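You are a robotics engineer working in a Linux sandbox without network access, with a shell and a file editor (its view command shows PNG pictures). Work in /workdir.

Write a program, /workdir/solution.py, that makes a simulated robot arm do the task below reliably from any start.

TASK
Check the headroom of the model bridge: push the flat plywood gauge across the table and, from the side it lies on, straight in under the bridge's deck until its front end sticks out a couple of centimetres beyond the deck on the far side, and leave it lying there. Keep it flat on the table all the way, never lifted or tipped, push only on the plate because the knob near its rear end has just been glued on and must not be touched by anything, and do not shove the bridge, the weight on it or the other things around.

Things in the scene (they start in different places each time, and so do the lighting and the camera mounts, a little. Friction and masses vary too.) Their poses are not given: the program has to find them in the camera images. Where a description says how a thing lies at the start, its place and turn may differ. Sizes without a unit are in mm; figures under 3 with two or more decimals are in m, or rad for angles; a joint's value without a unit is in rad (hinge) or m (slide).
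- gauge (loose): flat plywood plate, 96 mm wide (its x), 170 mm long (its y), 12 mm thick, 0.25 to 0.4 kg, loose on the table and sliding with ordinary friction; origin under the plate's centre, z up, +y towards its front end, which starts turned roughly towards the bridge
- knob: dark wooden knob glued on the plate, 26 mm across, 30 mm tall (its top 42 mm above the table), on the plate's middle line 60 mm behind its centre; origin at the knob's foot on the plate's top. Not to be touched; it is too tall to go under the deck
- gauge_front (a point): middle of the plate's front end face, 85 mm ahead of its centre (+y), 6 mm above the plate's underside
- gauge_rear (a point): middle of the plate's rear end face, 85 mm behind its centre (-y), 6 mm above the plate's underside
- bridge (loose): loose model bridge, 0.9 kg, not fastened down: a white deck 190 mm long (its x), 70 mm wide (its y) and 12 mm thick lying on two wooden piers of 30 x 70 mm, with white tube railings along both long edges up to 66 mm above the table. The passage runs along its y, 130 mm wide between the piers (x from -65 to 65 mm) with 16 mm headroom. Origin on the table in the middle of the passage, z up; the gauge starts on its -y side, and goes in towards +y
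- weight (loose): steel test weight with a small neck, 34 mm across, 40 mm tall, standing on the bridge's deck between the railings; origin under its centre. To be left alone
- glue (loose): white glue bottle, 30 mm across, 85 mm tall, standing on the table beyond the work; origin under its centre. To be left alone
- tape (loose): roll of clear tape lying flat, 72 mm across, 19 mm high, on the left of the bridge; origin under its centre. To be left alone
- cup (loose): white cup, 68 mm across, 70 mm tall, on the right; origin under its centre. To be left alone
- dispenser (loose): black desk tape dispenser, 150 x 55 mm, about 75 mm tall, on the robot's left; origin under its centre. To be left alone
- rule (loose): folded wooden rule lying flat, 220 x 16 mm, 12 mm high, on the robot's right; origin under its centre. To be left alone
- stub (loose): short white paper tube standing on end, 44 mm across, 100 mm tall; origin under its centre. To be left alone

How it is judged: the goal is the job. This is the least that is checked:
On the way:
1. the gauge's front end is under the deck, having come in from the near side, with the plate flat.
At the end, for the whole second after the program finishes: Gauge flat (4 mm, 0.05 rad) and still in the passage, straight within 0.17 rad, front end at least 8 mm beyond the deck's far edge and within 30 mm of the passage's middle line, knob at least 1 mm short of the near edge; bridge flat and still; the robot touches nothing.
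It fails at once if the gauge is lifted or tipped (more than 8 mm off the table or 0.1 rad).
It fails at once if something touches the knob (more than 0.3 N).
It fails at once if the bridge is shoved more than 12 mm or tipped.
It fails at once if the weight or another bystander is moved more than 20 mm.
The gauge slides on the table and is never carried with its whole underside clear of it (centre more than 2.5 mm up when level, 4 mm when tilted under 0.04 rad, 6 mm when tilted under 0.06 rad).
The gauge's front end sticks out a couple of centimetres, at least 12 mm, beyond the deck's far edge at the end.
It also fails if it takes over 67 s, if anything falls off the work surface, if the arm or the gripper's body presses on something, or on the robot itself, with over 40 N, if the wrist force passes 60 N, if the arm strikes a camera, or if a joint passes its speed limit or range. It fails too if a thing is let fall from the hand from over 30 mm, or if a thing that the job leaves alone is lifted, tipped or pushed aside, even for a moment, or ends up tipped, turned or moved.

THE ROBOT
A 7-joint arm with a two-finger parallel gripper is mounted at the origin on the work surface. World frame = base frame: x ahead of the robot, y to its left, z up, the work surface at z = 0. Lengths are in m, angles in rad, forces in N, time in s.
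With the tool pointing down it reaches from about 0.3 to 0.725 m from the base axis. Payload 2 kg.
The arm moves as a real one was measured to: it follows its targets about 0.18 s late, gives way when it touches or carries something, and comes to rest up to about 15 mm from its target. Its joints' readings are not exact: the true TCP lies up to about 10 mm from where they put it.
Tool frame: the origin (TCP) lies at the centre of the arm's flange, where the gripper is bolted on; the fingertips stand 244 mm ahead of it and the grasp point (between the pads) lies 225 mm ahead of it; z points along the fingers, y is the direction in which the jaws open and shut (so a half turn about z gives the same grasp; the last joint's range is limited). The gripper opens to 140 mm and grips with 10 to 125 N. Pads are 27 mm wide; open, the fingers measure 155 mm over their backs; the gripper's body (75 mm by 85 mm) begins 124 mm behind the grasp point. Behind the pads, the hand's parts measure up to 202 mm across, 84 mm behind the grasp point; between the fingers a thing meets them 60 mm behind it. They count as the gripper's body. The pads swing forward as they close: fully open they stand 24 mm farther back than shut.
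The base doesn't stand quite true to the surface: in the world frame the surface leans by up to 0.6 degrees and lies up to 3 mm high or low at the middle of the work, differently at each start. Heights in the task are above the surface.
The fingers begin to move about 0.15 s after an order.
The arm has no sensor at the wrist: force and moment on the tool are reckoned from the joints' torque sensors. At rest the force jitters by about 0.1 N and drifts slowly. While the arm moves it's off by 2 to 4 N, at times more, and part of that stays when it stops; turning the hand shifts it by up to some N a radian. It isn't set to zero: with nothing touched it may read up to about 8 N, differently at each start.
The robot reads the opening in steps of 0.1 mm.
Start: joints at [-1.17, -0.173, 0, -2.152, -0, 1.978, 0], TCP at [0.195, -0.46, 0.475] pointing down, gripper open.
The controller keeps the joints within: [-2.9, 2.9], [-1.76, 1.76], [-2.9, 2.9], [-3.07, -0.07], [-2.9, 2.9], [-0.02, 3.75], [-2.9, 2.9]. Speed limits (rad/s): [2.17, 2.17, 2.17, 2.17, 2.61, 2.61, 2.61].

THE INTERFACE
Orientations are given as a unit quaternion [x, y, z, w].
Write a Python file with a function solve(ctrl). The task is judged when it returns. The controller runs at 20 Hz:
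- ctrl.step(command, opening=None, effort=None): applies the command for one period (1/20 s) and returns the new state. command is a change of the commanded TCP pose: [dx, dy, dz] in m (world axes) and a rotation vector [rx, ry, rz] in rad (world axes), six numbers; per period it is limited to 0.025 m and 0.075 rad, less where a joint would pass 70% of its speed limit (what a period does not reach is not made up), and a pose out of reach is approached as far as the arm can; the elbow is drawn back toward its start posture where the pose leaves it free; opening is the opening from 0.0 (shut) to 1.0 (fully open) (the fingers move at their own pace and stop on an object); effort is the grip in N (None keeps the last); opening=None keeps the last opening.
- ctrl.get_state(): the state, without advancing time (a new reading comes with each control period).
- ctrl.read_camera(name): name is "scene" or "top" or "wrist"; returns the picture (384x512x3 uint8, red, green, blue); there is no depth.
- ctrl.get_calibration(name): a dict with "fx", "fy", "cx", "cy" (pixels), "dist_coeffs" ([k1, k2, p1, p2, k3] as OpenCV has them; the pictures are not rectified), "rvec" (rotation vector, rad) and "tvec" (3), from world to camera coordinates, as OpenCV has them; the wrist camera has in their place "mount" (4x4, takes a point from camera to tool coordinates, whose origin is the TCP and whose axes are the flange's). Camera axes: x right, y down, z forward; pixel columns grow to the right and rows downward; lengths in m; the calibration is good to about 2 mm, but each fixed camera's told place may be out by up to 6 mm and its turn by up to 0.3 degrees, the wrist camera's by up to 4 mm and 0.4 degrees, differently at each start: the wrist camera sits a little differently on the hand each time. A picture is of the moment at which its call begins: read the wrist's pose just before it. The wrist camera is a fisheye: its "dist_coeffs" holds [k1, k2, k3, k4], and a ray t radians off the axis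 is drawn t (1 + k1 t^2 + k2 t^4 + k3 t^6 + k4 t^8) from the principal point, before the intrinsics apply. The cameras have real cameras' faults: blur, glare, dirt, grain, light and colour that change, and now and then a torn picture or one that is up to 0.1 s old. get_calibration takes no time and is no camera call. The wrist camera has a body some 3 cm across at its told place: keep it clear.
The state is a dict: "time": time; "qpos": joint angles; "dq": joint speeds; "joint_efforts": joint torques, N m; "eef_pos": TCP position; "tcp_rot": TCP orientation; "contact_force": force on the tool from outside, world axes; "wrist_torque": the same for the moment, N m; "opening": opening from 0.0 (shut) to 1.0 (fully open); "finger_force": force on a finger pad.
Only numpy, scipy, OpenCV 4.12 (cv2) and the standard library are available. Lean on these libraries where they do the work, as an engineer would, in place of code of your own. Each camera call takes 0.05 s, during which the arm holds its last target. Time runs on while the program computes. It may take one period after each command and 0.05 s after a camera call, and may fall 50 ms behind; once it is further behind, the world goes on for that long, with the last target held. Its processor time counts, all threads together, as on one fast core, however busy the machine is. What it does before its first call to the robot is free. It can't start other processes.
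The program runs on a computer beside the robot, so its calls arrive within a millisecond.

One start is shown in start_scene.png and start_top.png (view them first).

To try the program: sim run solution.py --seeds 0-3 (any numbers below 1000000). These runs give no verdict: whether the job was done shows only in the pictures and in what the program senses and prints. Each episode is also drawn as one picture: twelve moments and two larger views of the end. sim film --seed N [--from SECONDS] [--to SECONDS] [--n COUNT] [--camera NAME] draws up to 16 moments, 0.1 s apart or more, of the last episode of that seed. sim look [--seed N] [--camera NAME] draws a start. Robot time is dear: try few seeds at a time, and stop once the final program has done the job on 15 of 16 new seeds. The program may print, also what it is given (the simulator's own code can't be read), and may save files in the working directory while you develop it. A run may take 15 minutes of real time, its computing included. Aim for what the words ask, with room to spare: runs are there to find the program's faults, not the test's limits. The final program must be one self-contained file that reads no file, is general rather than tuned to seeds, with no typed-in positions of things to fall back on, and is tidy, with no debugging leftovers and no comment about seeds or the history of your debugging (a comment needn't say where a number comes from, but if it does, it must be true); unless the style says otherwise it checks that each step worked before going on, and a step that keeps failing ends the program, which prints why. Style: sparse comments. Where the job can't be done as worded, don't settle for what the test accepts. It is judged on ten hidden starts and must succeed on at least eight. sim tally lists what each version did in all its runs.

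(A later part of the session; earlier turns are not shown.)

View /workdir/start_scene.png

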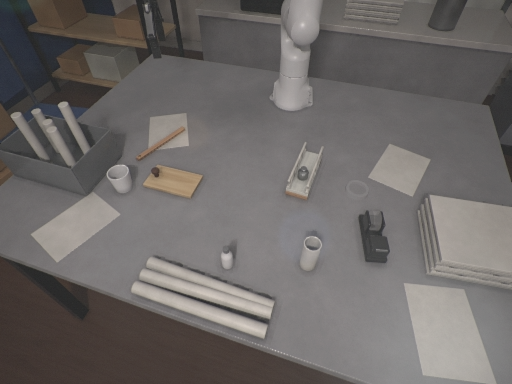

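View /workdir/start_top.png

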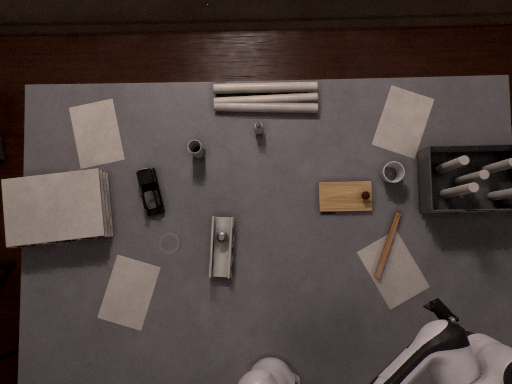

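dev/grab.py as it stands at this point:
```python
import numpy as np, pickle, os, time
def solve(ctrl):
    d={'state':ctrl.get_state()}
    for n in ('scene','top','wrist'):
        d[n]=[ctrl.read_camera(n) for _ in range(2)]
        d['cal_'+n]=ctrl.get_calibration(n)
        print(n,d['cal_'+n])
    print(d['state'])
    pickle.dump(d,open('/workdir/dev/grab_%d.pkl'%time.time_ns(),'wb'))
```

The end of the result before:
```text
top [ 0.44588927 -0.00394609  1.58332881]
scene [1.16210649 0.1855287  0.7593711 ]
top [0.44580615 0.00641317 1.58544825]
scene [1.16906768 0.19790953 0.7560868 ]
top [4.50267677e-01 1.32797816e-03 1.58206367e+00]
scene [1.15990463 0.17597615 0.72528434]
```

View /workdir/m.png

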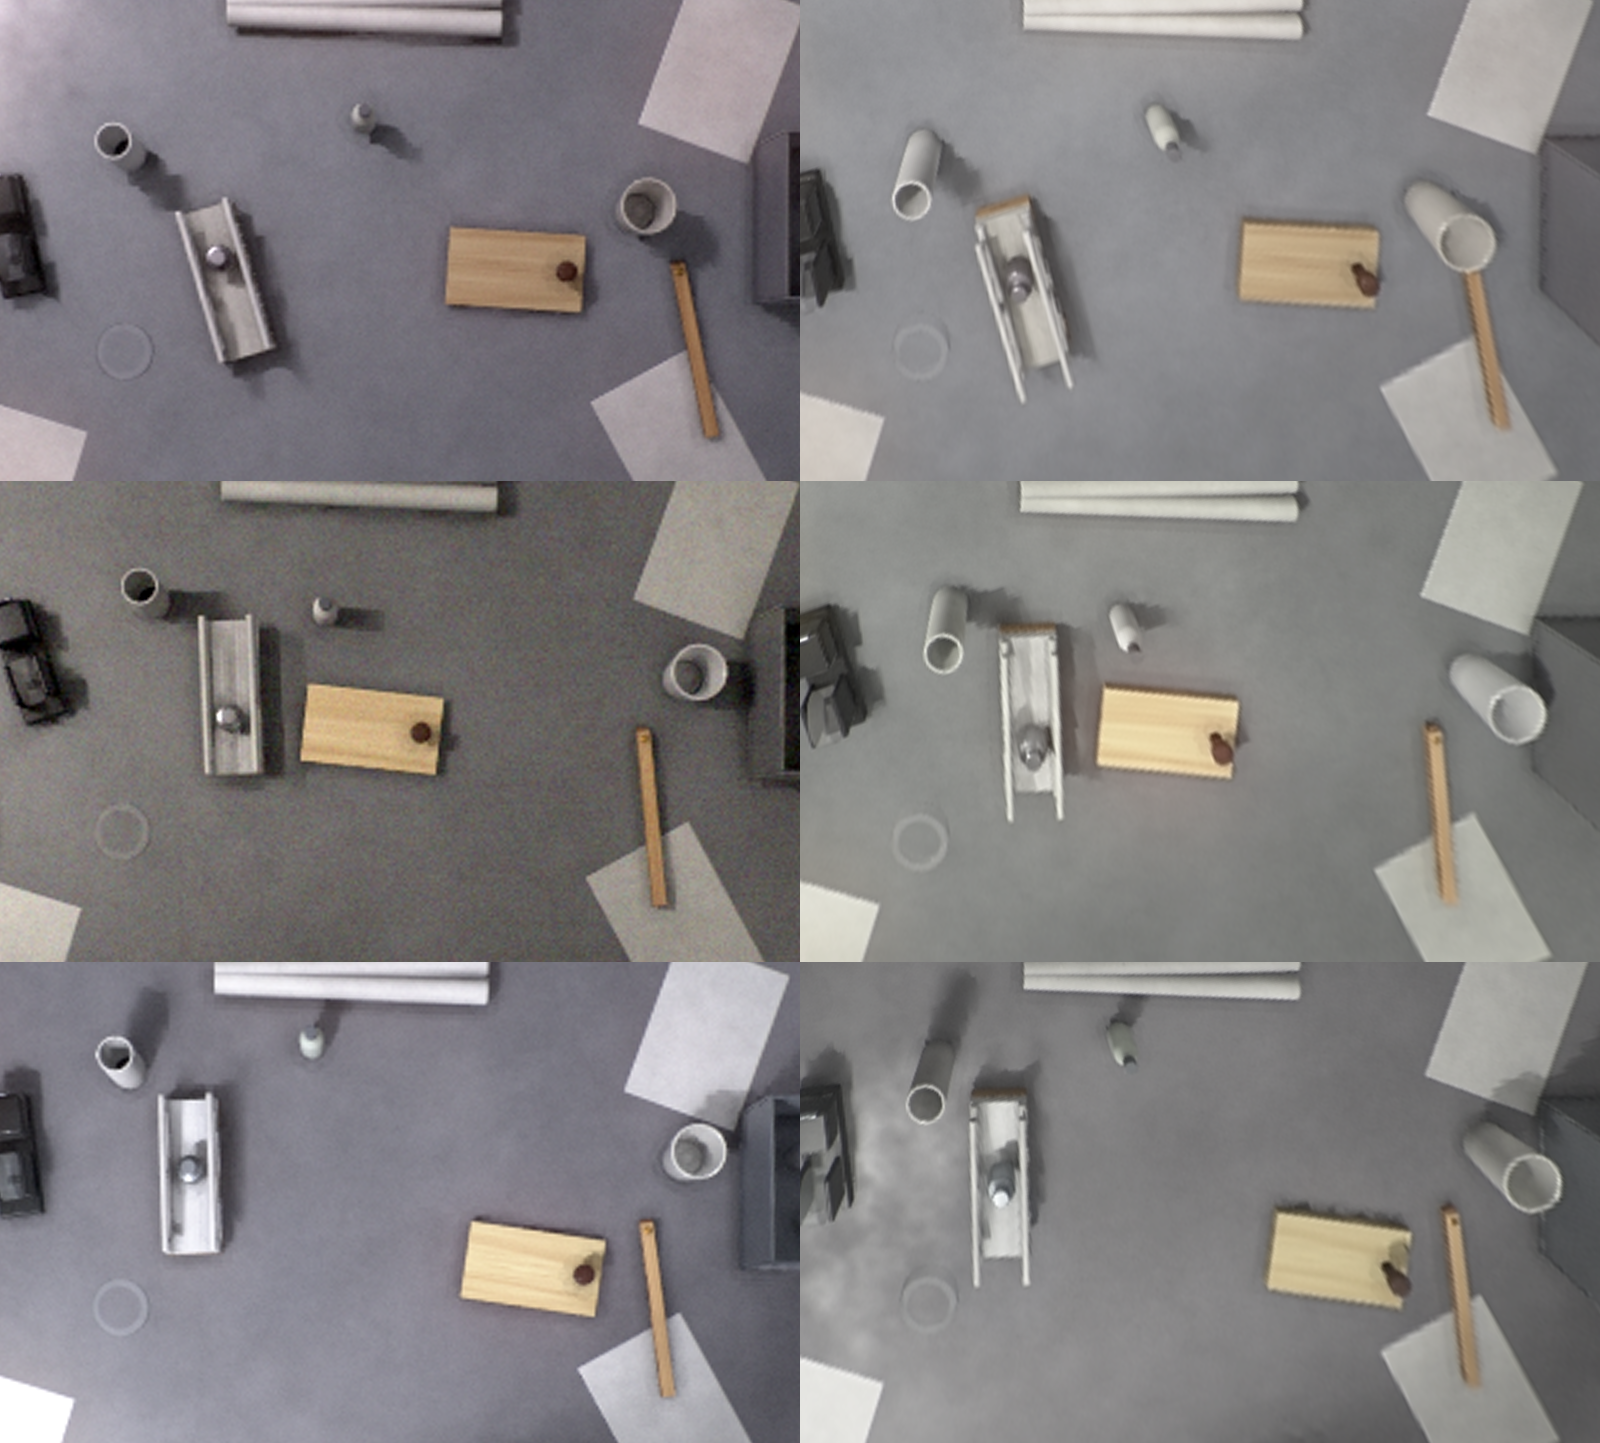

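```bash
cd /workdir; cat > dev/exp1.py <<'E'
import numpy as np, pickle
from scipy.spatial.transform import Rotation as Rot
def down(yaw): return Rot.from_euler('z',yaw)*Rot.from_euler('x',np.pi)
def solve(ctrl):
    s=ctrl.get_state(); P=[s['eef_pos'].copy(),Rot.from_quat(s['tcp_rot'])]
    log=[];pics=[]
    def step(p,R,op=None):
        s=ctrl.step(np.r_[p-P[0],(R*P[1].inv()).as_rotvec()],op); P[0]=p;P[1]=R
        log.append(dict(s,cmd=p,cmdR=R.as_quat())); return s
    def go(p,yaw,T,op=None,hold=10):
        p0,R0=P; p=np.array(p); rv=(down(yaw)*R0.inv()).as_rotvec(); n=int(T*20)
        for i in range(1,n+1):
            u=i/n; u=u*u*(3-2*u); step(p0+(p-p0)*u,Rot.from_rotvec(rv*u)*R0,op)
        for i in range(hold): s=step(p,down(yaw))
        print('err',np.round((s['eef_pos']-p)*1e3,1),np.round((Rot.from_quat(s['tcp_rot'])*down(yaw).inv()).as_rotvec(degrees=True),2),s['contact_force'].round(1),s['opening'])
    def pic():
        s=ctrl.get_state(); pics.append((s,ctrl.read_camera('wrist')))
    Y=-np.pi/2
    go([.52,-.28,.40],Y,2,.47);pic()
    go([.52,-.28,.33],Y,1);pic()
    go([.62,.05,.38],Y,2);pic()
    go([.62,.13,.36],Y,1);pic()
    go([.62,.05,.30],Y,1);pic()
    go([.62,.05,.265],Y,1);pic()
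    f0=log[-1]['contact_force'][2]
    for i in range(80):
        s=step(P[0]-[0,0,.001],P[1])
        if s['contact_force'][2]-f0>10: break
    pic()
    zc=s['eef_pos'][2]; print('contact',zc,P[0])
    go(P[0]+[0,0,.012],Y,.5);pic()
    go(P[0]+[0,-.15,0],Y,3);pic()
    go(P[0]+[-.1,.1,0],Y+.3,3);pic()
    go(P[0]+[0,0,0.1],Y,1)
    go([.40,-.2,.35],-np.pi+.2,2,.86);pic()
    go([.45,-.2,.31],0,4,.86);pic()
    pickle.dump((log,pics,ctrl.get_calibration('wrist')),open('/workdir/dev/exp1.pkl','wb'))
E
sim run dev/exp1.py --seeds 1; python3 -c "
import pickle,cv2,numpy as np
log,pics,c=pickle.load(open('dev/exp1.pkl','rb'))
I=[p[1][...,::-1] for p in pics]
cv2.imwrite('m.png',np.vstack([np.hstack(I[i:i+3]) for i in range(0,12,3)]))
"; python3 -c "import matplotlib"
```

View /workdir/m.png

```text
seed 1: ran (31.25 s)
  peaks (forces smoothed over 0.04 s; joint_speed as a share of its limit): {'wrist_N': 10.12, 'joint_speed': 0.42}
  printed:
    err [-5.5  2.7  0.2] [ 0.74 -0.24  0.63] [-1.9 -2.2 -2.1] 0.4699999999999999
    err [ 2.5 -1.3  1.8] [1.1  0.18 0.55] [-1.8 -2.  -1.9] 0.4699999999999999
    err [-5.4 -1.5 -0.5] [ 0.82 -0.37  0.51] [ 0.6 -2.6 -1.5] 0.4699999999999999
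    err [-5.7 -2.7  0.5] [0.35 0.63 0.62] [-0.4 -2.3  0.1] 0.4699999999999999
    err [3.6 1.5 1.6] [-0.91  0.57 -1.09] [-0.4 -2.6  0. ] 0.4699999999999999
    err [3.1 1.  2.3] [-0.84  0.56 -0.98] [-0.  -3.2 -1.5] 0.4699999999999999
    contact 0.2444222104215277 [0.62  0.05  0.228]
    err [3.  1.1 4.5] [-0.79  0.51 -0.99] [-4.1 -2.8  5.4] 0.4699999999999999
    err [-1.8  6.7  4.6] [-0.75  0.52 -0.77] [ 0.1 -1.6 -0.2] 0.4699999999999999
    err [14.4 -4.1  4.6] [ 0.14 -0.56 -1.44] [ 3.6 -6.   2.1] 0.4699999999999999
    err [ 0.2 -1.4 -3.4] [-0.62 -0.28  1.18] [-0.2 -2.7 -0.9] 0.4699999999999999
    err [ 8.8 -3.7 -3.5] [0.51 0.11 0.8 ] [-3.9 -0.3 -0.4] 0.86
    err [-4.2  4.8  1.7] [-0.44  0.53 -1.15] [ 1.8  0.6 -1.1] 0.86
seed 1 drawn, picture: /workdir/pics/film_4_1.png
1 run
Traceback (most recent call last):
  File "<string>", line 1, in <module>
    import matplotlib
ModuleNotFoundError: No module named 'matplotlib'
```

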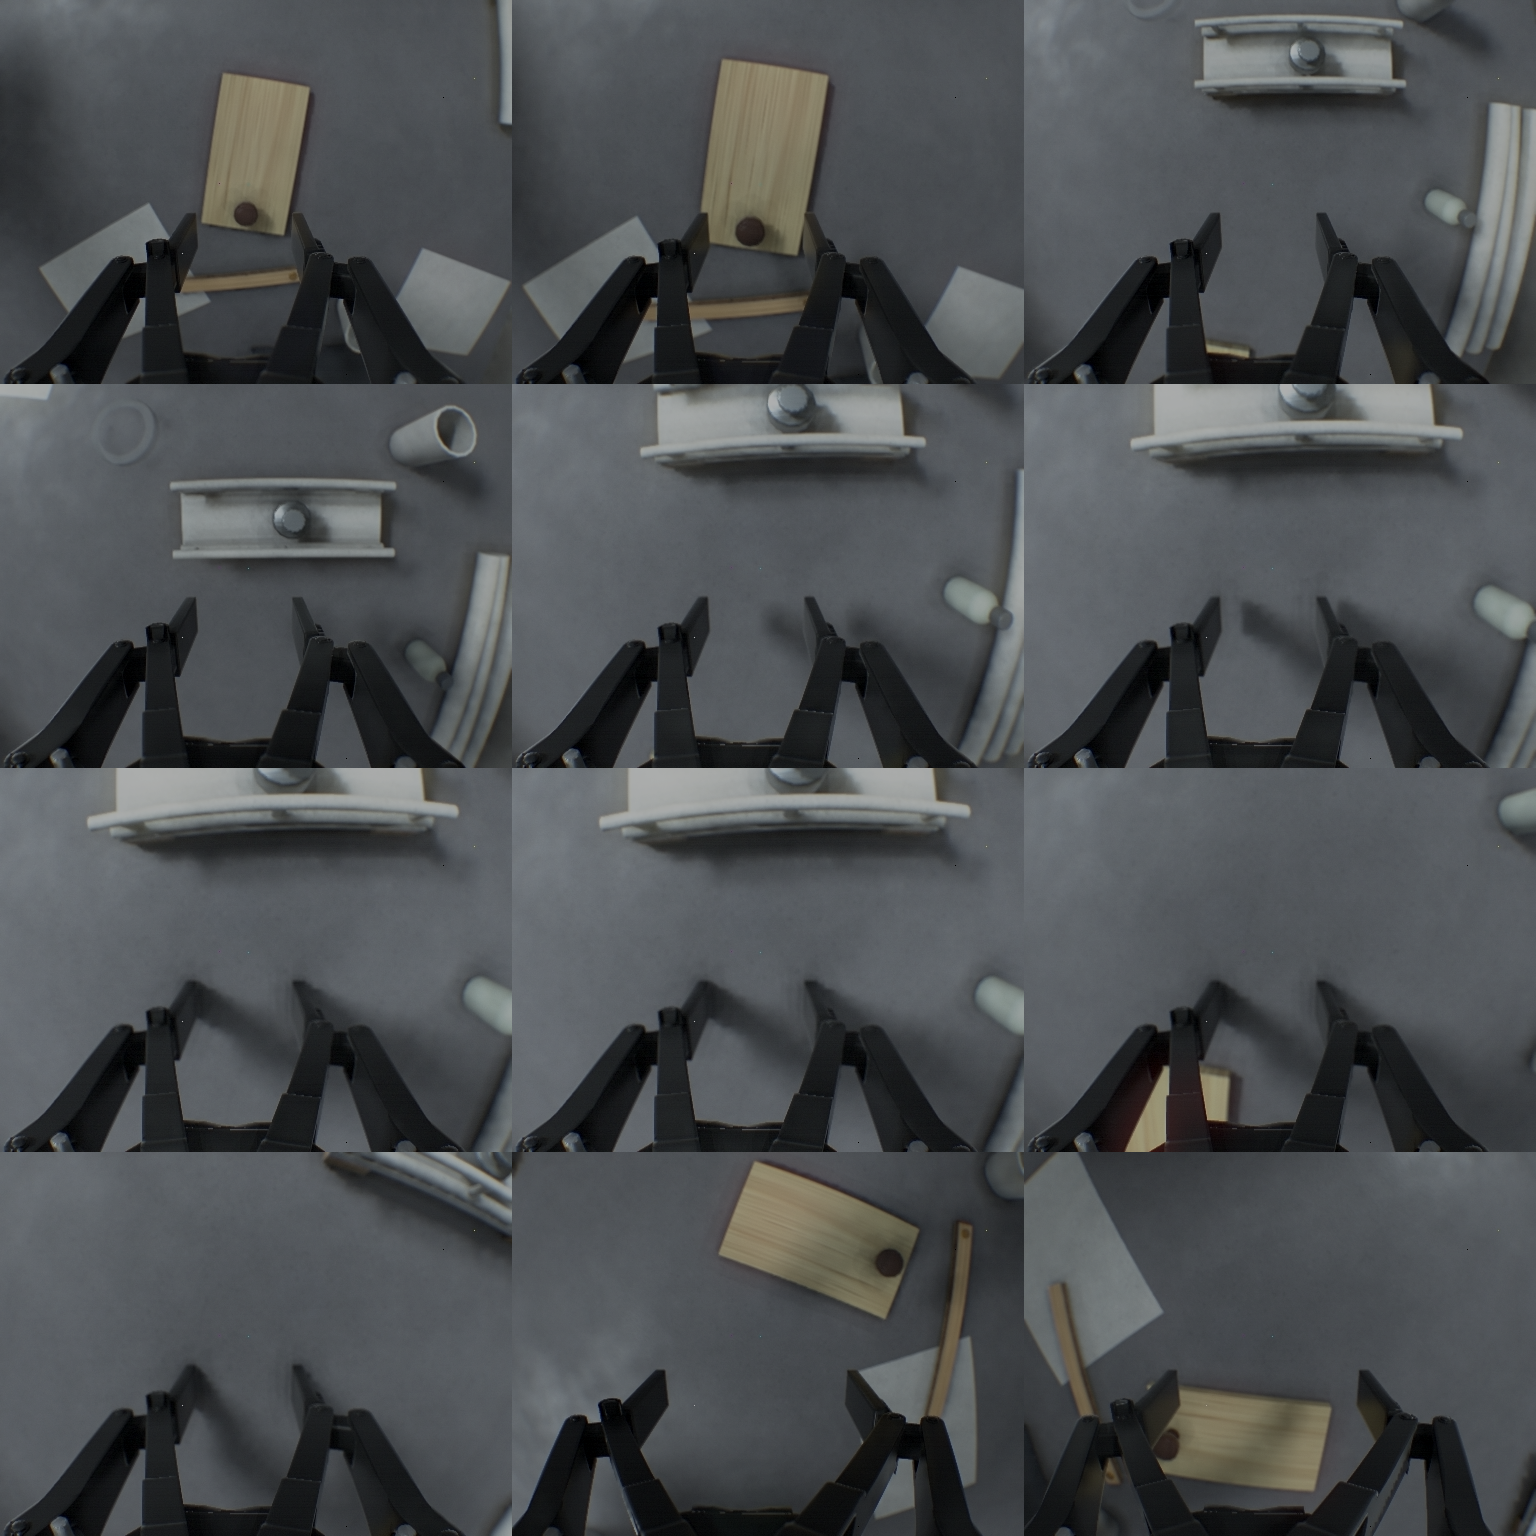

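```bash
cd /workdir; python3 -c "
import pickle,cv2,numpy as np
from scipy.spatial.transform import Rotation as Rot
np.set_printoptions(suppress=True,linewidth=200,precision=1)
log,pics,c=pickle.load(open('dev/exp1.pkl','rb'))
for i,s in enumerate(log[190:440]):
    if i%2: continue
    R=Rot.from_quat(s['tcp_rot']); tip=s['eef_pos']+R.apply([0,0,.24])
    print('%.2f'%s['time'],(s['cmd']-[0,0,.24])*1e3,tip*1e3,(R*Rot.from_quat(s['cmdR']).inv()).as_rotvec(degrees=True),s['contact_force'])
cv2.imwrite('m.png',np.vstack([cv2.resize(pics[3][1][70:200,140:430,::-1],None,fx=5,fy=5,interpolation=cv2.INTER_CUBIC),cv2.resize(pics[2][1][0:130,130:420,::-1],None,fx=5,fy=5,interpolation=cv2.INTER_CUBIC)]))
"
```

View /workdir/m.png

```text
9.80 [620.   50.   59.7] [621.1  47.8  61.7] [-0.9  0.6 -1.1] [-1.4 -2.8  0.2]
9.90 [620.   50.   57.9] [621.1  47.8  61.7] [-0.9  0.6 -1.1] [-1.6 -2.7 -0.3]
10.00 [620.   50.   54.5] [621.2  47.7  61.5] [-0.9  0.6 -1.1] [-1.3 -3.1 -0.8]
10.10 [620.   50.   50.1] [621.1  47.8  60.6] [-0.9  0.5 -1. ] [-0.8 -3.5 -0.1]
10.20 [620.   50.   45.1] [620.8  47.9  57.9] [-0.9  0.5 -1. ] [ 0.8 -3.1 -1.1]
10.30 [620.   50.   39.9] [620.5  48.   53.6] [-0.8  0.5 -1. ] [-0.2 -2.8 -1.6]
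10.40 [620.   50.   34.9] [620.3  48.   48.1] [-0.8  0.5 -1. ] [-0.5 -3.7 -0.4]
10.50 [620.   50.   30.5] [620.2  47.9  42.3] [-0.8  0.6 -1. ] [ 0.3 -1.7 -0.4]
10.60 [620.   50.   27.1] [620.2  47.8  36.9] [-0.8  0.6 -1. ] [ 0.6 -2.6 -2.2]
10.70 [620.   50.   25.3] [620.2  47.7  32.3] [-0.8  0.6 -1. ] [-0.8 -3.1 -1.7]
10.80 [620.  50.  25.] [620.3  47.7  29.2] [-0.8  0.6 -1. ] [ 0.1 -3.8 -0.4]
10.90 [620.  50.  25.] [620.4  47.7  27.5] [-0.8  0.6 -1. ] [ 0.7 -2.9 -0.8]
11.00 [620.  50.  25.] [620.5  47.6  27.3] [-0.8  0.6 -1. ] [ 0.2 -2.9 -1.3]
11.10 [620.  50.  25.] [620.7  47.6  27.3] [-0.8  0.6 -1. ] [ 0.2 -2.5 -1.5]
11.20 [620.  50.  25.] [620.7  47.5  27.3] [-0.8  0.6 -1. ] [ 0.2 -2.9 -1.4]
11.35 [620.  50.  24.] [620.7  47.5  27.3] [-0.8  0.6 -1. ] [ 0.2 -3.3 -1.8]
11.45 [620.  50.  22.] [620.7  47.5  27.3] [-0.9  0.6 -1. ] [ 0.2 -3.5 -1.3]
11.55 [620.  50.  20.] [620.8  47.5  26.9] [-0.8  0.5 -1. ] [ 0.4 -3.1 -1. ]
11.65 [620.  50.  18.] [620.8  47.5  25.6] [-0.8  0.5 -1. ] [-0.2 -4.  -1.3]
11.75 [620.  50.  16.] [620.7  47.6  23.6] [-0.8  0.5 -1. ] [-0.6 -2.4 -2.2]
11.85 [620.  50.  14.] [620.6  47.6  21.3] [-0.8  0.5 -1. ] [-1.2 -5.  -0.1]
11.95 [620.  50.  12.] [620.6  47.6  19. ] [-0.8  0.6 -1. ] [-0.4 -4.  -0.9]
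12.05 [620.  50.  10.] [620.6  47.6  16.8] [-0.8  0.6 -1. ] [-0.7 -4.4 -0. ]
12.15 [620.  50.   8.] [620.6  47.6  14.8] [-0.8  0.6 -1. ] [-0.3 -3.9 -0.7]
12.25 [620.  50.   6.] [620.6  47.7  12.8] [-0.8  0.6 -1. ] [-0.9 -3.2 -0.3]
12.35 [620.  50.   4.] [620.7  47.7  10.9] [-0.8  0.6 -1. ] [-1.  -4.3 -0.4]
12.45 [620.  50.   2.] [620.7  47.7   8.9] [-0.8  0.6 -1. ] [-1.5 -3.3  0.4]
12.55 [620.  50.   0.] [620.7  47.7   6.9] [-0.8  0.6 -1. ] [-0.6 -3.3  0.4]
12.65 [620.  50.  -2.] [620.7  47.8   4.9] [-0.8  0.6 -1. ] [-1.6 -1.9  0.6]
12.75 [620.  50.  -4.] [620.8  47.8   4.6] [-0.8  0.5 -1. ] [-4.7 -2.7  6.1]
12.85 [620.  50.  -6.] [620.8  47.8   4.6] [-0.8  0.5 -1. ] [-4.1 -2.4  5.8]
12.95 [620.  50.  -8.] [620.8  47.8   4.5] [-0.8  0.5 -1. ] [-4.1 -2.7  6.6]
13.05 [620.  50. -10.] [620.8  47.8   4.5] [-0.8  0.5 -1. ] [-4. -3.  7.]
13.15 [620.  50. -12.] [620.8  47.8   4.5] [-0.8  0.5 -1. ] [-4.7 -3.3  8.5]
13.30 [620.   50.  -10.8] [620.8  47.8   4.4] [-0.8  0.5 -1. ] [-5.2 -3.   9.8]
13.40 [620.   50.   -7.8] [620.8  47.8   4.4] [-0.8  0.5 -1. ] [-5.1 -3.3  9.9]
13.50 [620.   50.   -4.2] [620.8  47.8   4.4] [-0.8  0.5 -1. ] [-4.9 -3.1  9.1]
13.60 [620.   50.   -1.2] [620.8  47.8   4.5] [-0.8  0.5 -1. ] [-4.4 -3.1  7.3]
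13.70 [620.  50.   0.] [620.8  47.8   4.5] [-0.8  0.5 -1. ] [-4.3 -3.1  5.9]
13.80 [620.  50.   0.] [620.8  47.8   4.6] [-0.8  0.5 -1. ] [-4.  -2.9  5.5]
13.90 [620.  50.   0.] [620.8  47.8   4.6] [-0.8  0.5 -1. ] [-4.2 -2.8  5.4]
14.00 [620.  50.   0.] [620.8  47.8   4.6] [-0.8  0.5 -1. ] [-4.  -2.9  5.5]
14.10 [620.  50.   0.] [620.8  47.8   4.6] [-0.8  0.5 -1. ] [-4.3 -2.8  5.5]
14.20 [620.  50.   0.] [620.8  47.8   4.6] [-0.8  0.5 -1. ] [-4.1 -2.8  5.4]
14.35 [620.   49.5   0. ] [620.8  47.8   4.6] [-0.8  0.5 -1. ] [-4.1 -2.9  5.5]
14.45 [620.   48.1   0. ] [620.8  47.8   4.6] [-0.8  0.5 -1. ] [-4.6 -2.6  5.2]
14.55 [620.   45.8   0. ] [620.8  47.7   4.6] [-0.7  0.5 -1. ] [-4.3 -1.9  5.1]
14.65 [620.   42.7   0. ] [620.8  47.6   4.6] [-0.7  0.5 -0.9] [-4.2 -1.   5.3]
14.75 [620.   38.9   0. ] [620.8  47.5   4.6] [-0.6  0.5 -0.9] [-4.  -0.5  5.2]
14.85 [620.   34.4   0. ] [620.8  47.3   4.6] [-0.4  0.5 -0.8] [-4.5  1.3  5.3]
14.95 [620.   29.3   0. ] [620.9  47.1   4.6] [-0.3  0.6 -0.7] [-5.6  2.5  5.5]
15.05 [620.   23.7   0. ] [620.9  46.3   4.6] [-0.2  0.6 -0.6] [-3.2  2.   2.4]
15.15 [620.   17.6   0. ] [621.9  39.6   4.7] [-0.3  0.5 -0.7] [-2.1 -1.5 -0.2]
15.25 [620.   11.1   0. ] [622.6  29.    4.6] [-0.5  0.4 -0.8] [-0.2 -1.8 -1. ]
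15.35 [620.    4.3   0. ] [623.1  19.2   4.6] [-0.6  0.4 -0.9] [ 0.1 -2.6  0.8]
15.45 [620.   -2.8   0. ] [623.3  11.2   4.6] [-0.6  0.4 -1. ] [-0.4 -2.7  0.2]
15.55 [620.  -10.1   0. ] [623.4   4.4   4.6] [-0.7  0.4 -0.9] [-1.7 -1.  -0.5]
15.65 [620.  -17.5   0. ] [623.4  -2.3   4.6] [-0.7  0.4 -0.9] [-0.7 -1.5 -0.6]
15.75 [620. -25.   0.] [623.3  -9.5   4.6] [-0.8  0.4 -0.9] [-1.7 -0.5  0.4]
15.85 [620.  -32.5   0. ] [623.2 -17.3   4.6] [-0.8  0.4 -0.9] [-1.6 -1.6 -0.1]
15.95 [620.  -39.9   0. ] [622.9 -25.4   4.6] [-0.9  0.5 -0.9] [-0.9 -2.9 -0.2]
16.05 [620.  -47.2   0. ] [622.5 -33.5   4.6] [-0.9  0.5 -0.9] [-0.9 -1.4  0. ]
16.15 [620.  -54.3   0. ] [622.1 -41.1   4.6] [-0.9  0.5 -0.9] [-0.9 -2.7 -1.7]
16.25 [620.  -61.1   0. ] [621.5 -48.4   4.6] [-0.9  0.5 -0.9] [-1.6 -1.5 -0.4]
16.35 [620.  -67.6   0. ] [621.  -55.2   4.6] [-0.9  0.5 -0.9] [-0.9 -3.6 -0.7]
16.45 [620.  -73.7   0. ] [620.4 -61.6   4.6] [-0.9  0.5 -0.9] [ 0.2 -1.1 -0.5]
16.55 [620.  -79.3   0. ] [619.7 -67.5   4.6] [-0.8  0.5 -0.8] [-0.7 -1.7  0.7]
16.65 [620.  -84.4   0. ] [619.1 -73.    4.6] [-0.8  0.5 -0.8] [-1.2 -1.2  0.3]
16.75 [620.  -88.9   0. ] [618.5 -78.    4.6] [-0.8  0.5 -0.8] [-0.9 -1.4  0.1]
16.85 [620.  -92.7   0. ] [618.  -82.6   4.7] [-0.8  0.5 -0.8] [-0.2  0.1  0.5]
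16.95 [620.  -95.8   0. ] [617.4 -86.7   4.7] [-0.8  0.5 -0.8] [-1.9 -1.6 -0.1]
17.05 [620.  -98.1   0. ] [616.9 -90.2   4.7] [-0.7  0.5 -0.8] [-0.1 -1.4  1.2]
17.15 [620.  -99.5   0. ] [616.5 -92.9   4.6] [-0.7  0.5 -0.8] [-0.9 -0.2  1. ]
17.25 [ 620. -100.    0.] [616.2 -94.9   4.7] [-0.7  0.5 -0.8] [-0.8 -1.   0.5]
17.35 [ 620. -100.    0.] [616.1 -96.1   4.7] [-0.7  0.5 -0.8] [ 0.2 -1.8 -1. ]
17.45 [ 620. -100.    0.] [616.  -96.4   4.7] [-0.7  0.5 -0.8] [-0.1 -1.5 -0.2]
17.55 [ 620. -100.    0.] [616.  -96.4   4.7] [-0.7  0.5 -0.8] [-0.1 -1.7 -0.3]
17.65 [ 620. -100.    0.] [616.  -96.4   4.7] [-0.7  0.5 -0.8] [-0.1 -1.7 -0.3]
17.75 [ 620. -100.    0.] [616.  -96.4   4.7] [-0.7  0.5 -0.8] [ 0.1 -1.6 -0.2]
17.90 [619.7 -99.7   0. ] [616.  -96.4   4.7] [-0.7  0.5 -0.8] [-0.  -1.4 -0.4]
18.00 [618.7 -98.7   0. ] [616.  -96.4   4.7] [-0.7  0.5 -1. ] [-0.1 -1.4 -0.1]
18.10 [617.2 -97.2   0. ] [616.  -96.4   4.7] [-0.7  0.5 -1.2] [ 0.  -1.8 -0.2]
18.20 [615.1 -95.1   0. ] [616.  -96.4   4.7] [-0.7  0.5 -1.4] [-0.  -3.3  0.5]
18.30 [612.6 -92.6   0. ] [616.  -96.4   4.7] [-0.8  0.5 -1.7] [-0.1 -4.4  0.4]
18.40 [609.6 -89.6   0. ] [616.  -96.4   4.6] [-0.8  0.5 -2.1] [-1.1 -5.4  1.9]
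18.50 [606.2 -86.2   0. ] [615.9 -96.4   4.5] [-0.8  0.5 -2.4] [-2.4 -6.2  3.2]
18.60 [602.5 -82.5   0. ] [615.8 -96.4   4.4] [-0.8  0.3 -2.8] [-0.8 -7.   2.3]
18.70 [598.4 -78.4   0. ] [615.6 -95.9   4.2] [-0.8  0.  -3. ] [ 0.7 -6.5  2.6]
18.80 [594.1 -74.1   0. ] [614.6 -93.4   4.2] [-0.7 -0.2 -3. ] [ 2.9 -7.1  2.2]
18.90 [589.5 -69.5   0. ] [612.3 -88.5   4.3] [-0.6 -0.3 -2.9] [ 1.6 -7.9  2.9]
19.00 [584.8 -64.8   0. ] [609.1 -82.9   4.4] [-0.4 -0.4 -2.9] [ 1.7 -6.4  2.2]
19.10 [579.9 -59.9   0. ] [605.5 -77.2   4.4] [-0.3 -0.5 -3. ] [ 2.1 -5.7  2.5]
19.20 [575. -55.   0.] [601.4 -71.5   4.5] [-0.1 -0.5 -3. ] [ 2.7 -6.4  2.9]
19.30 [570. -50.   0.] [597.  -65.8   4.5] [-0.  -0.5 -3.1] [ 1.9 -5.8  1.4]
19.40 [565. -45.   0.] [592.4 -60.2   4.5] [ 0.  -0.6 -3.1] [ 2.6 -7.6  2.2]
19.50 [560.1 -40.1   0. ] [587.7 -54.8   4.6] [ 0.  -0.6 -3.1] [ 1.7 -6.1  3.4]
19.60 [555.2 -35.2   0. ] [582.9 -49.5   4.5] [ 0.1 -0.6 -3.1] [ 2.2 -5.5  3.2]
19.70 [550.5 -30.5   0. ] [578.  -44.3   4.6] [ 0.1 -0.6 -3. ] [ 1.2 -6.8  2.5]
19.80 [545.9 -25.9   0. ] [573.2 -39.2   4.6] [ 0.1 -0.6 -3. ] [ 3.2 -6.   2.1]
19.90 [541.6 -21.6   0. ] [568.5 -34.4   4.6] [ 0.1 -0.6 -2.9] [ 3.4 -5.4  2.9]
20.00 [537.5 -17.5   0. ] [564.  -29.7   4.6] [ 0.1 -0.6 -2.9] [ 3.2 -5.2  1.5]
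20.10 [533.8 -13.8   0. ] [559.6 -25.3   4.6] [ 0.1 -0.6 -2.8] [ 2.9 -4.7  1.6]
20.20 [530.4 -10.4   0. ] [555.5 -21.2   4.6] [ 0.1 -0.6 -2.7] [ 2.1 -5.3  3.4]
20.30 [527.4  -7.4   0. ] [551.7 -17.4   4.6] [ 0.2 -0.6 -2.6] [ 2.7 -5.4  1. ]
20.40 [524.9  -4.9   0. ] [548.2 -14.1   4.6] [ 0.2 -0.6 -2.4] [ 3.1 -5.3  1.9]
20.50 [522.8  -2.8   0. ] [545.1 -11.1   4.6] [ 0.2 -0.6 -2.3] [ 2.9 -6.   2.8]
20.60 [521.3  -1.3   0. ] [542.4  -8.6   4.6] [ 0.2 -0.6 -2.1] [ 2.4 -6.6  3.2]
20.70 [520.3  -0.3   0. ] [540.2  -6.7   4.6] [ 0.2 -0.6 -2. ] [ 2.3 -5.8  4.1]
20.80 [520.   0.   0.] [538.6  -5.2   4.6] [ 0.2 -0.6 -1.8] [ 3.1 -6.4  2.9]
20.90 [520.   0.   0.] [537.5  -4.2   4.6] [ 0.1 -0.5 -1.6] [ 3.1 -5.9  0.8]
21.00 [520.   0.   0.] [536.9  -3.8   4.6] [ 0.1 -0.6 -1.5] [ 3.6 -5.   2.1]
21.10 [520.   0.   0.] [536.7  -3.6   4.6] [ 0.1 -0.6 -1.5] [ 3.5 -6.1  2.1]
21.20 [520.   0.   0.] [536.7  -3.6   4.6] [ 0.1 -0.6 -1.5] [ 3.9 -6.1  1.9]
21.30 [520.   0.   0.] [536.7  -3.6   4.6] [ 0.1 -0.6 -1.4] [ 3.6 -6.   2.1]
21.45 [520.    0.    2.8] [536.7  -3.5   4.6] [ 0.1 -0.6 -0.9] [ 3.4 -5.8  2. ]
21.55 [520.    0.   10.4] [536.5  -3.2   4.7] [ 0.1 -0.6  0.4] [ 3.3 -4.   1. ]
21.65 [520.    0.   21.6] [534.5  -2.3   4.9] [ 0.1 -0.4  2.4] [ 0.1 -3.1 -1.5]
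21.75 [520.    0.   35.2] [531.6  -1.3   7.9] [ 0.1 -0.1  4.1] [ 0.8 -2.8 -2.5]
21.85 [520.   0.  50.] [530.1  -1.3  16.5] [-0.   0.1  5.1] [-0.9 -2.9 -2.6]
21.95 [520.    0.   64.8] [529.1  -1.9  29.9] [-0.1  0.1  5.6] [-0.2 -4.1 -3.4]
22.05 [520.    0.   78.4] [527.8  -2.7  45.8] [-0.3 -0.   5.6] [ 0.2 -2.8 -1.4]
22.15 [520.    0.   89.6] [526.   -3.3  61.7] [-0.4 -0.1  5.2] [ 0.3 -2.8 -0.3]
22.25 [520.    0.   97.2] [524.3  -3.6  76. ] [-0.5 -0.2  4.4] [-1.  -3.7 -0.4]
22.35 [520.   0. 100.] [523.2  -3.8  87.3] [-0.6 -0.3  3.2] [-0.8 -3.   0.1]
22.45 [520.   0. 100.] [522.5  -3.8  94.3] [-0.6 -0.4  2.1] [-1.2 -3.7 -1.1]
```

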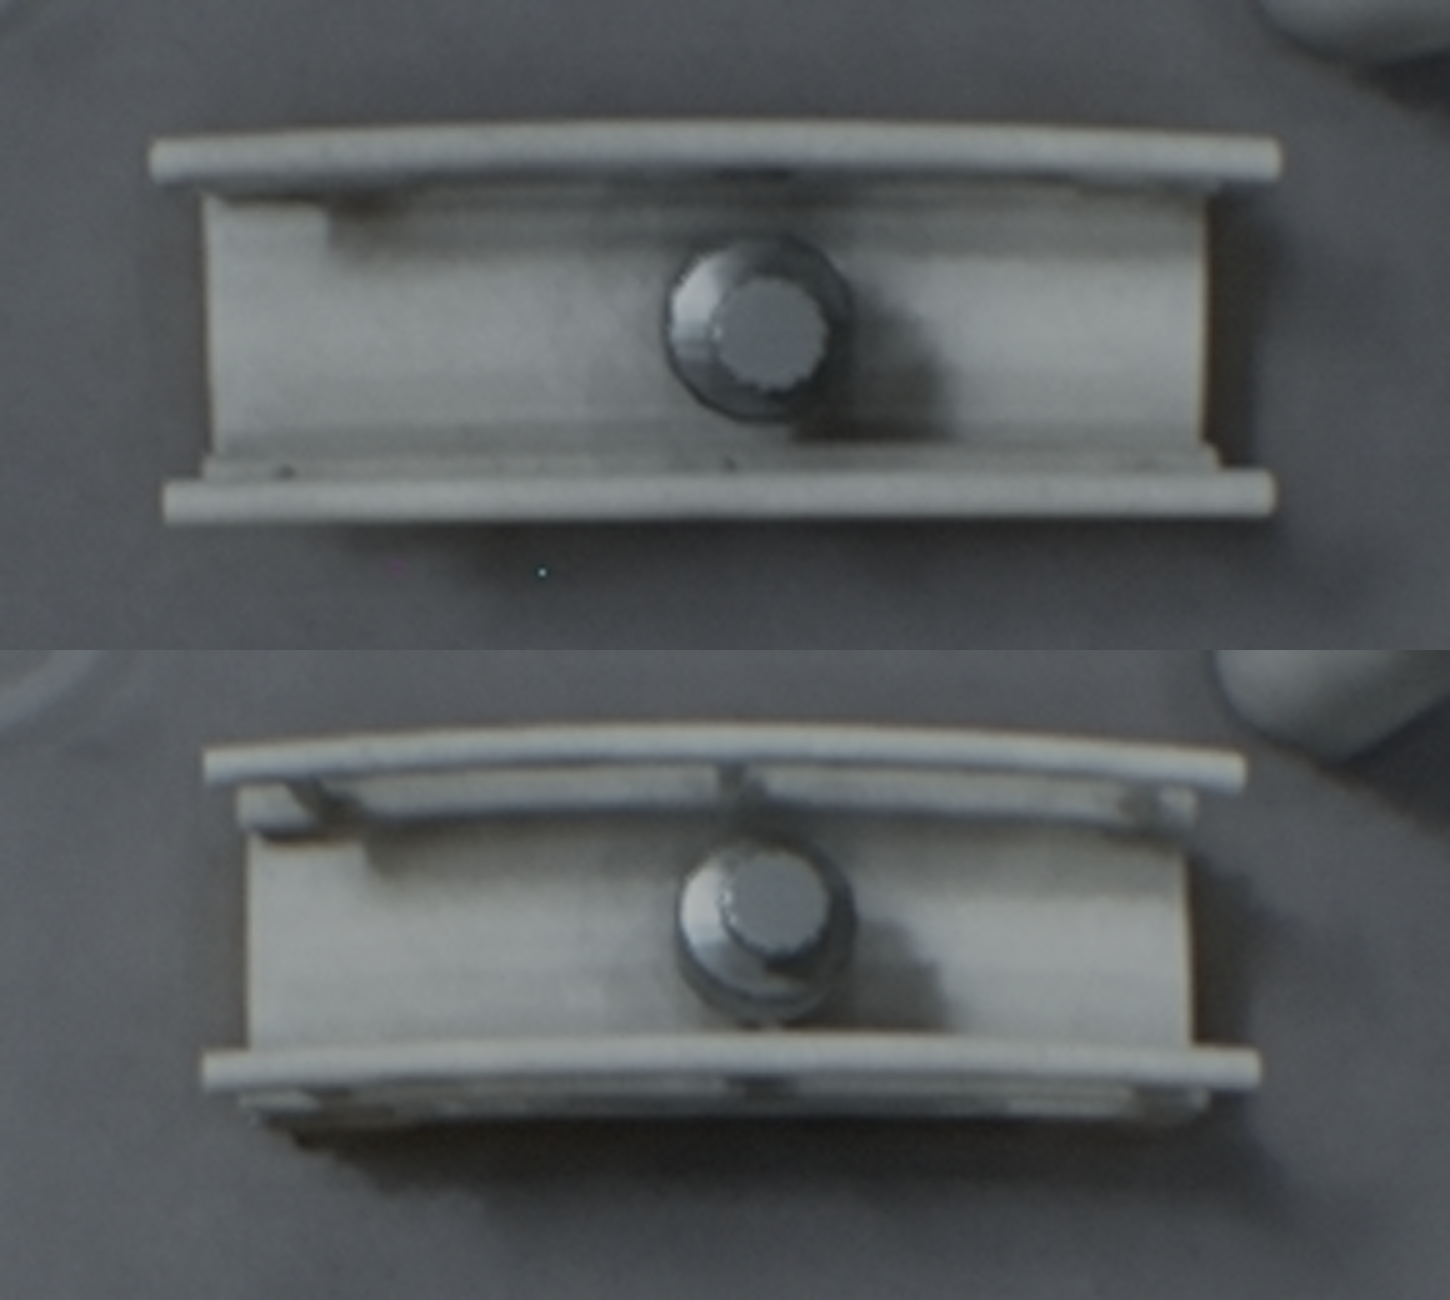

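```bash
cd /workdir; rm dev/grab_*.pkl; cat > dev/grab.py <<'E'
import numpy as np, pickle, os, time
def solve(ctrl):
    d={'state':ctrl.get_state()}
    for n in ('scene','top','wrist'):
        d[n]=[ctrl.read_camera(n) for _ in range(3)]
        d['cal_'+n]=ctrl.get_calibration(n)
    f='/workdir/dev/grab_%d.pkl'%time.time_ns()
    pickle.dump(d,open(f,'wb')); print(f)
E
sim run dev/grab.py --seeds 1-30 > dev/grab.log; python3 - <<'E'
import re,os
t=open('dev/grab.log').read()
os.makedirs('dev/g',exist_ok=True)
for s,f in re.findall(r'seed (\d+): ran.*?(/workdir/dev/grab_\d+.pkl)',t,re.S): os.rename(f,'dev/g/%02d.pkl'%int(s))
import pickle,cv2,numpy as np
I=[];J=[]
for s in range(1,31):
    d=pickle.load(open('dev/g/%02d.pkl'%s,'rb')); I.append(d['scene'][0][110:300,90:400,::-1]);J.append(d['wrist'][0][190:380,100:410,::-1])
cv2.imwrite('m.png',np.vstack([np.hstack(I[i:i+5]) for i in range(0,30,5)]))
cv2.imwrite('m2.png',np.vstack([np.hstack(J[i:i+5]) for i in range(0,30,5)]))
E
tail -3 dev/grab.log
```

View /workdir/m.png

View /workdir/m2.png

```text
  printed:
    /workdir/dev/grab_1799217010296092641.pkl
30 run
```

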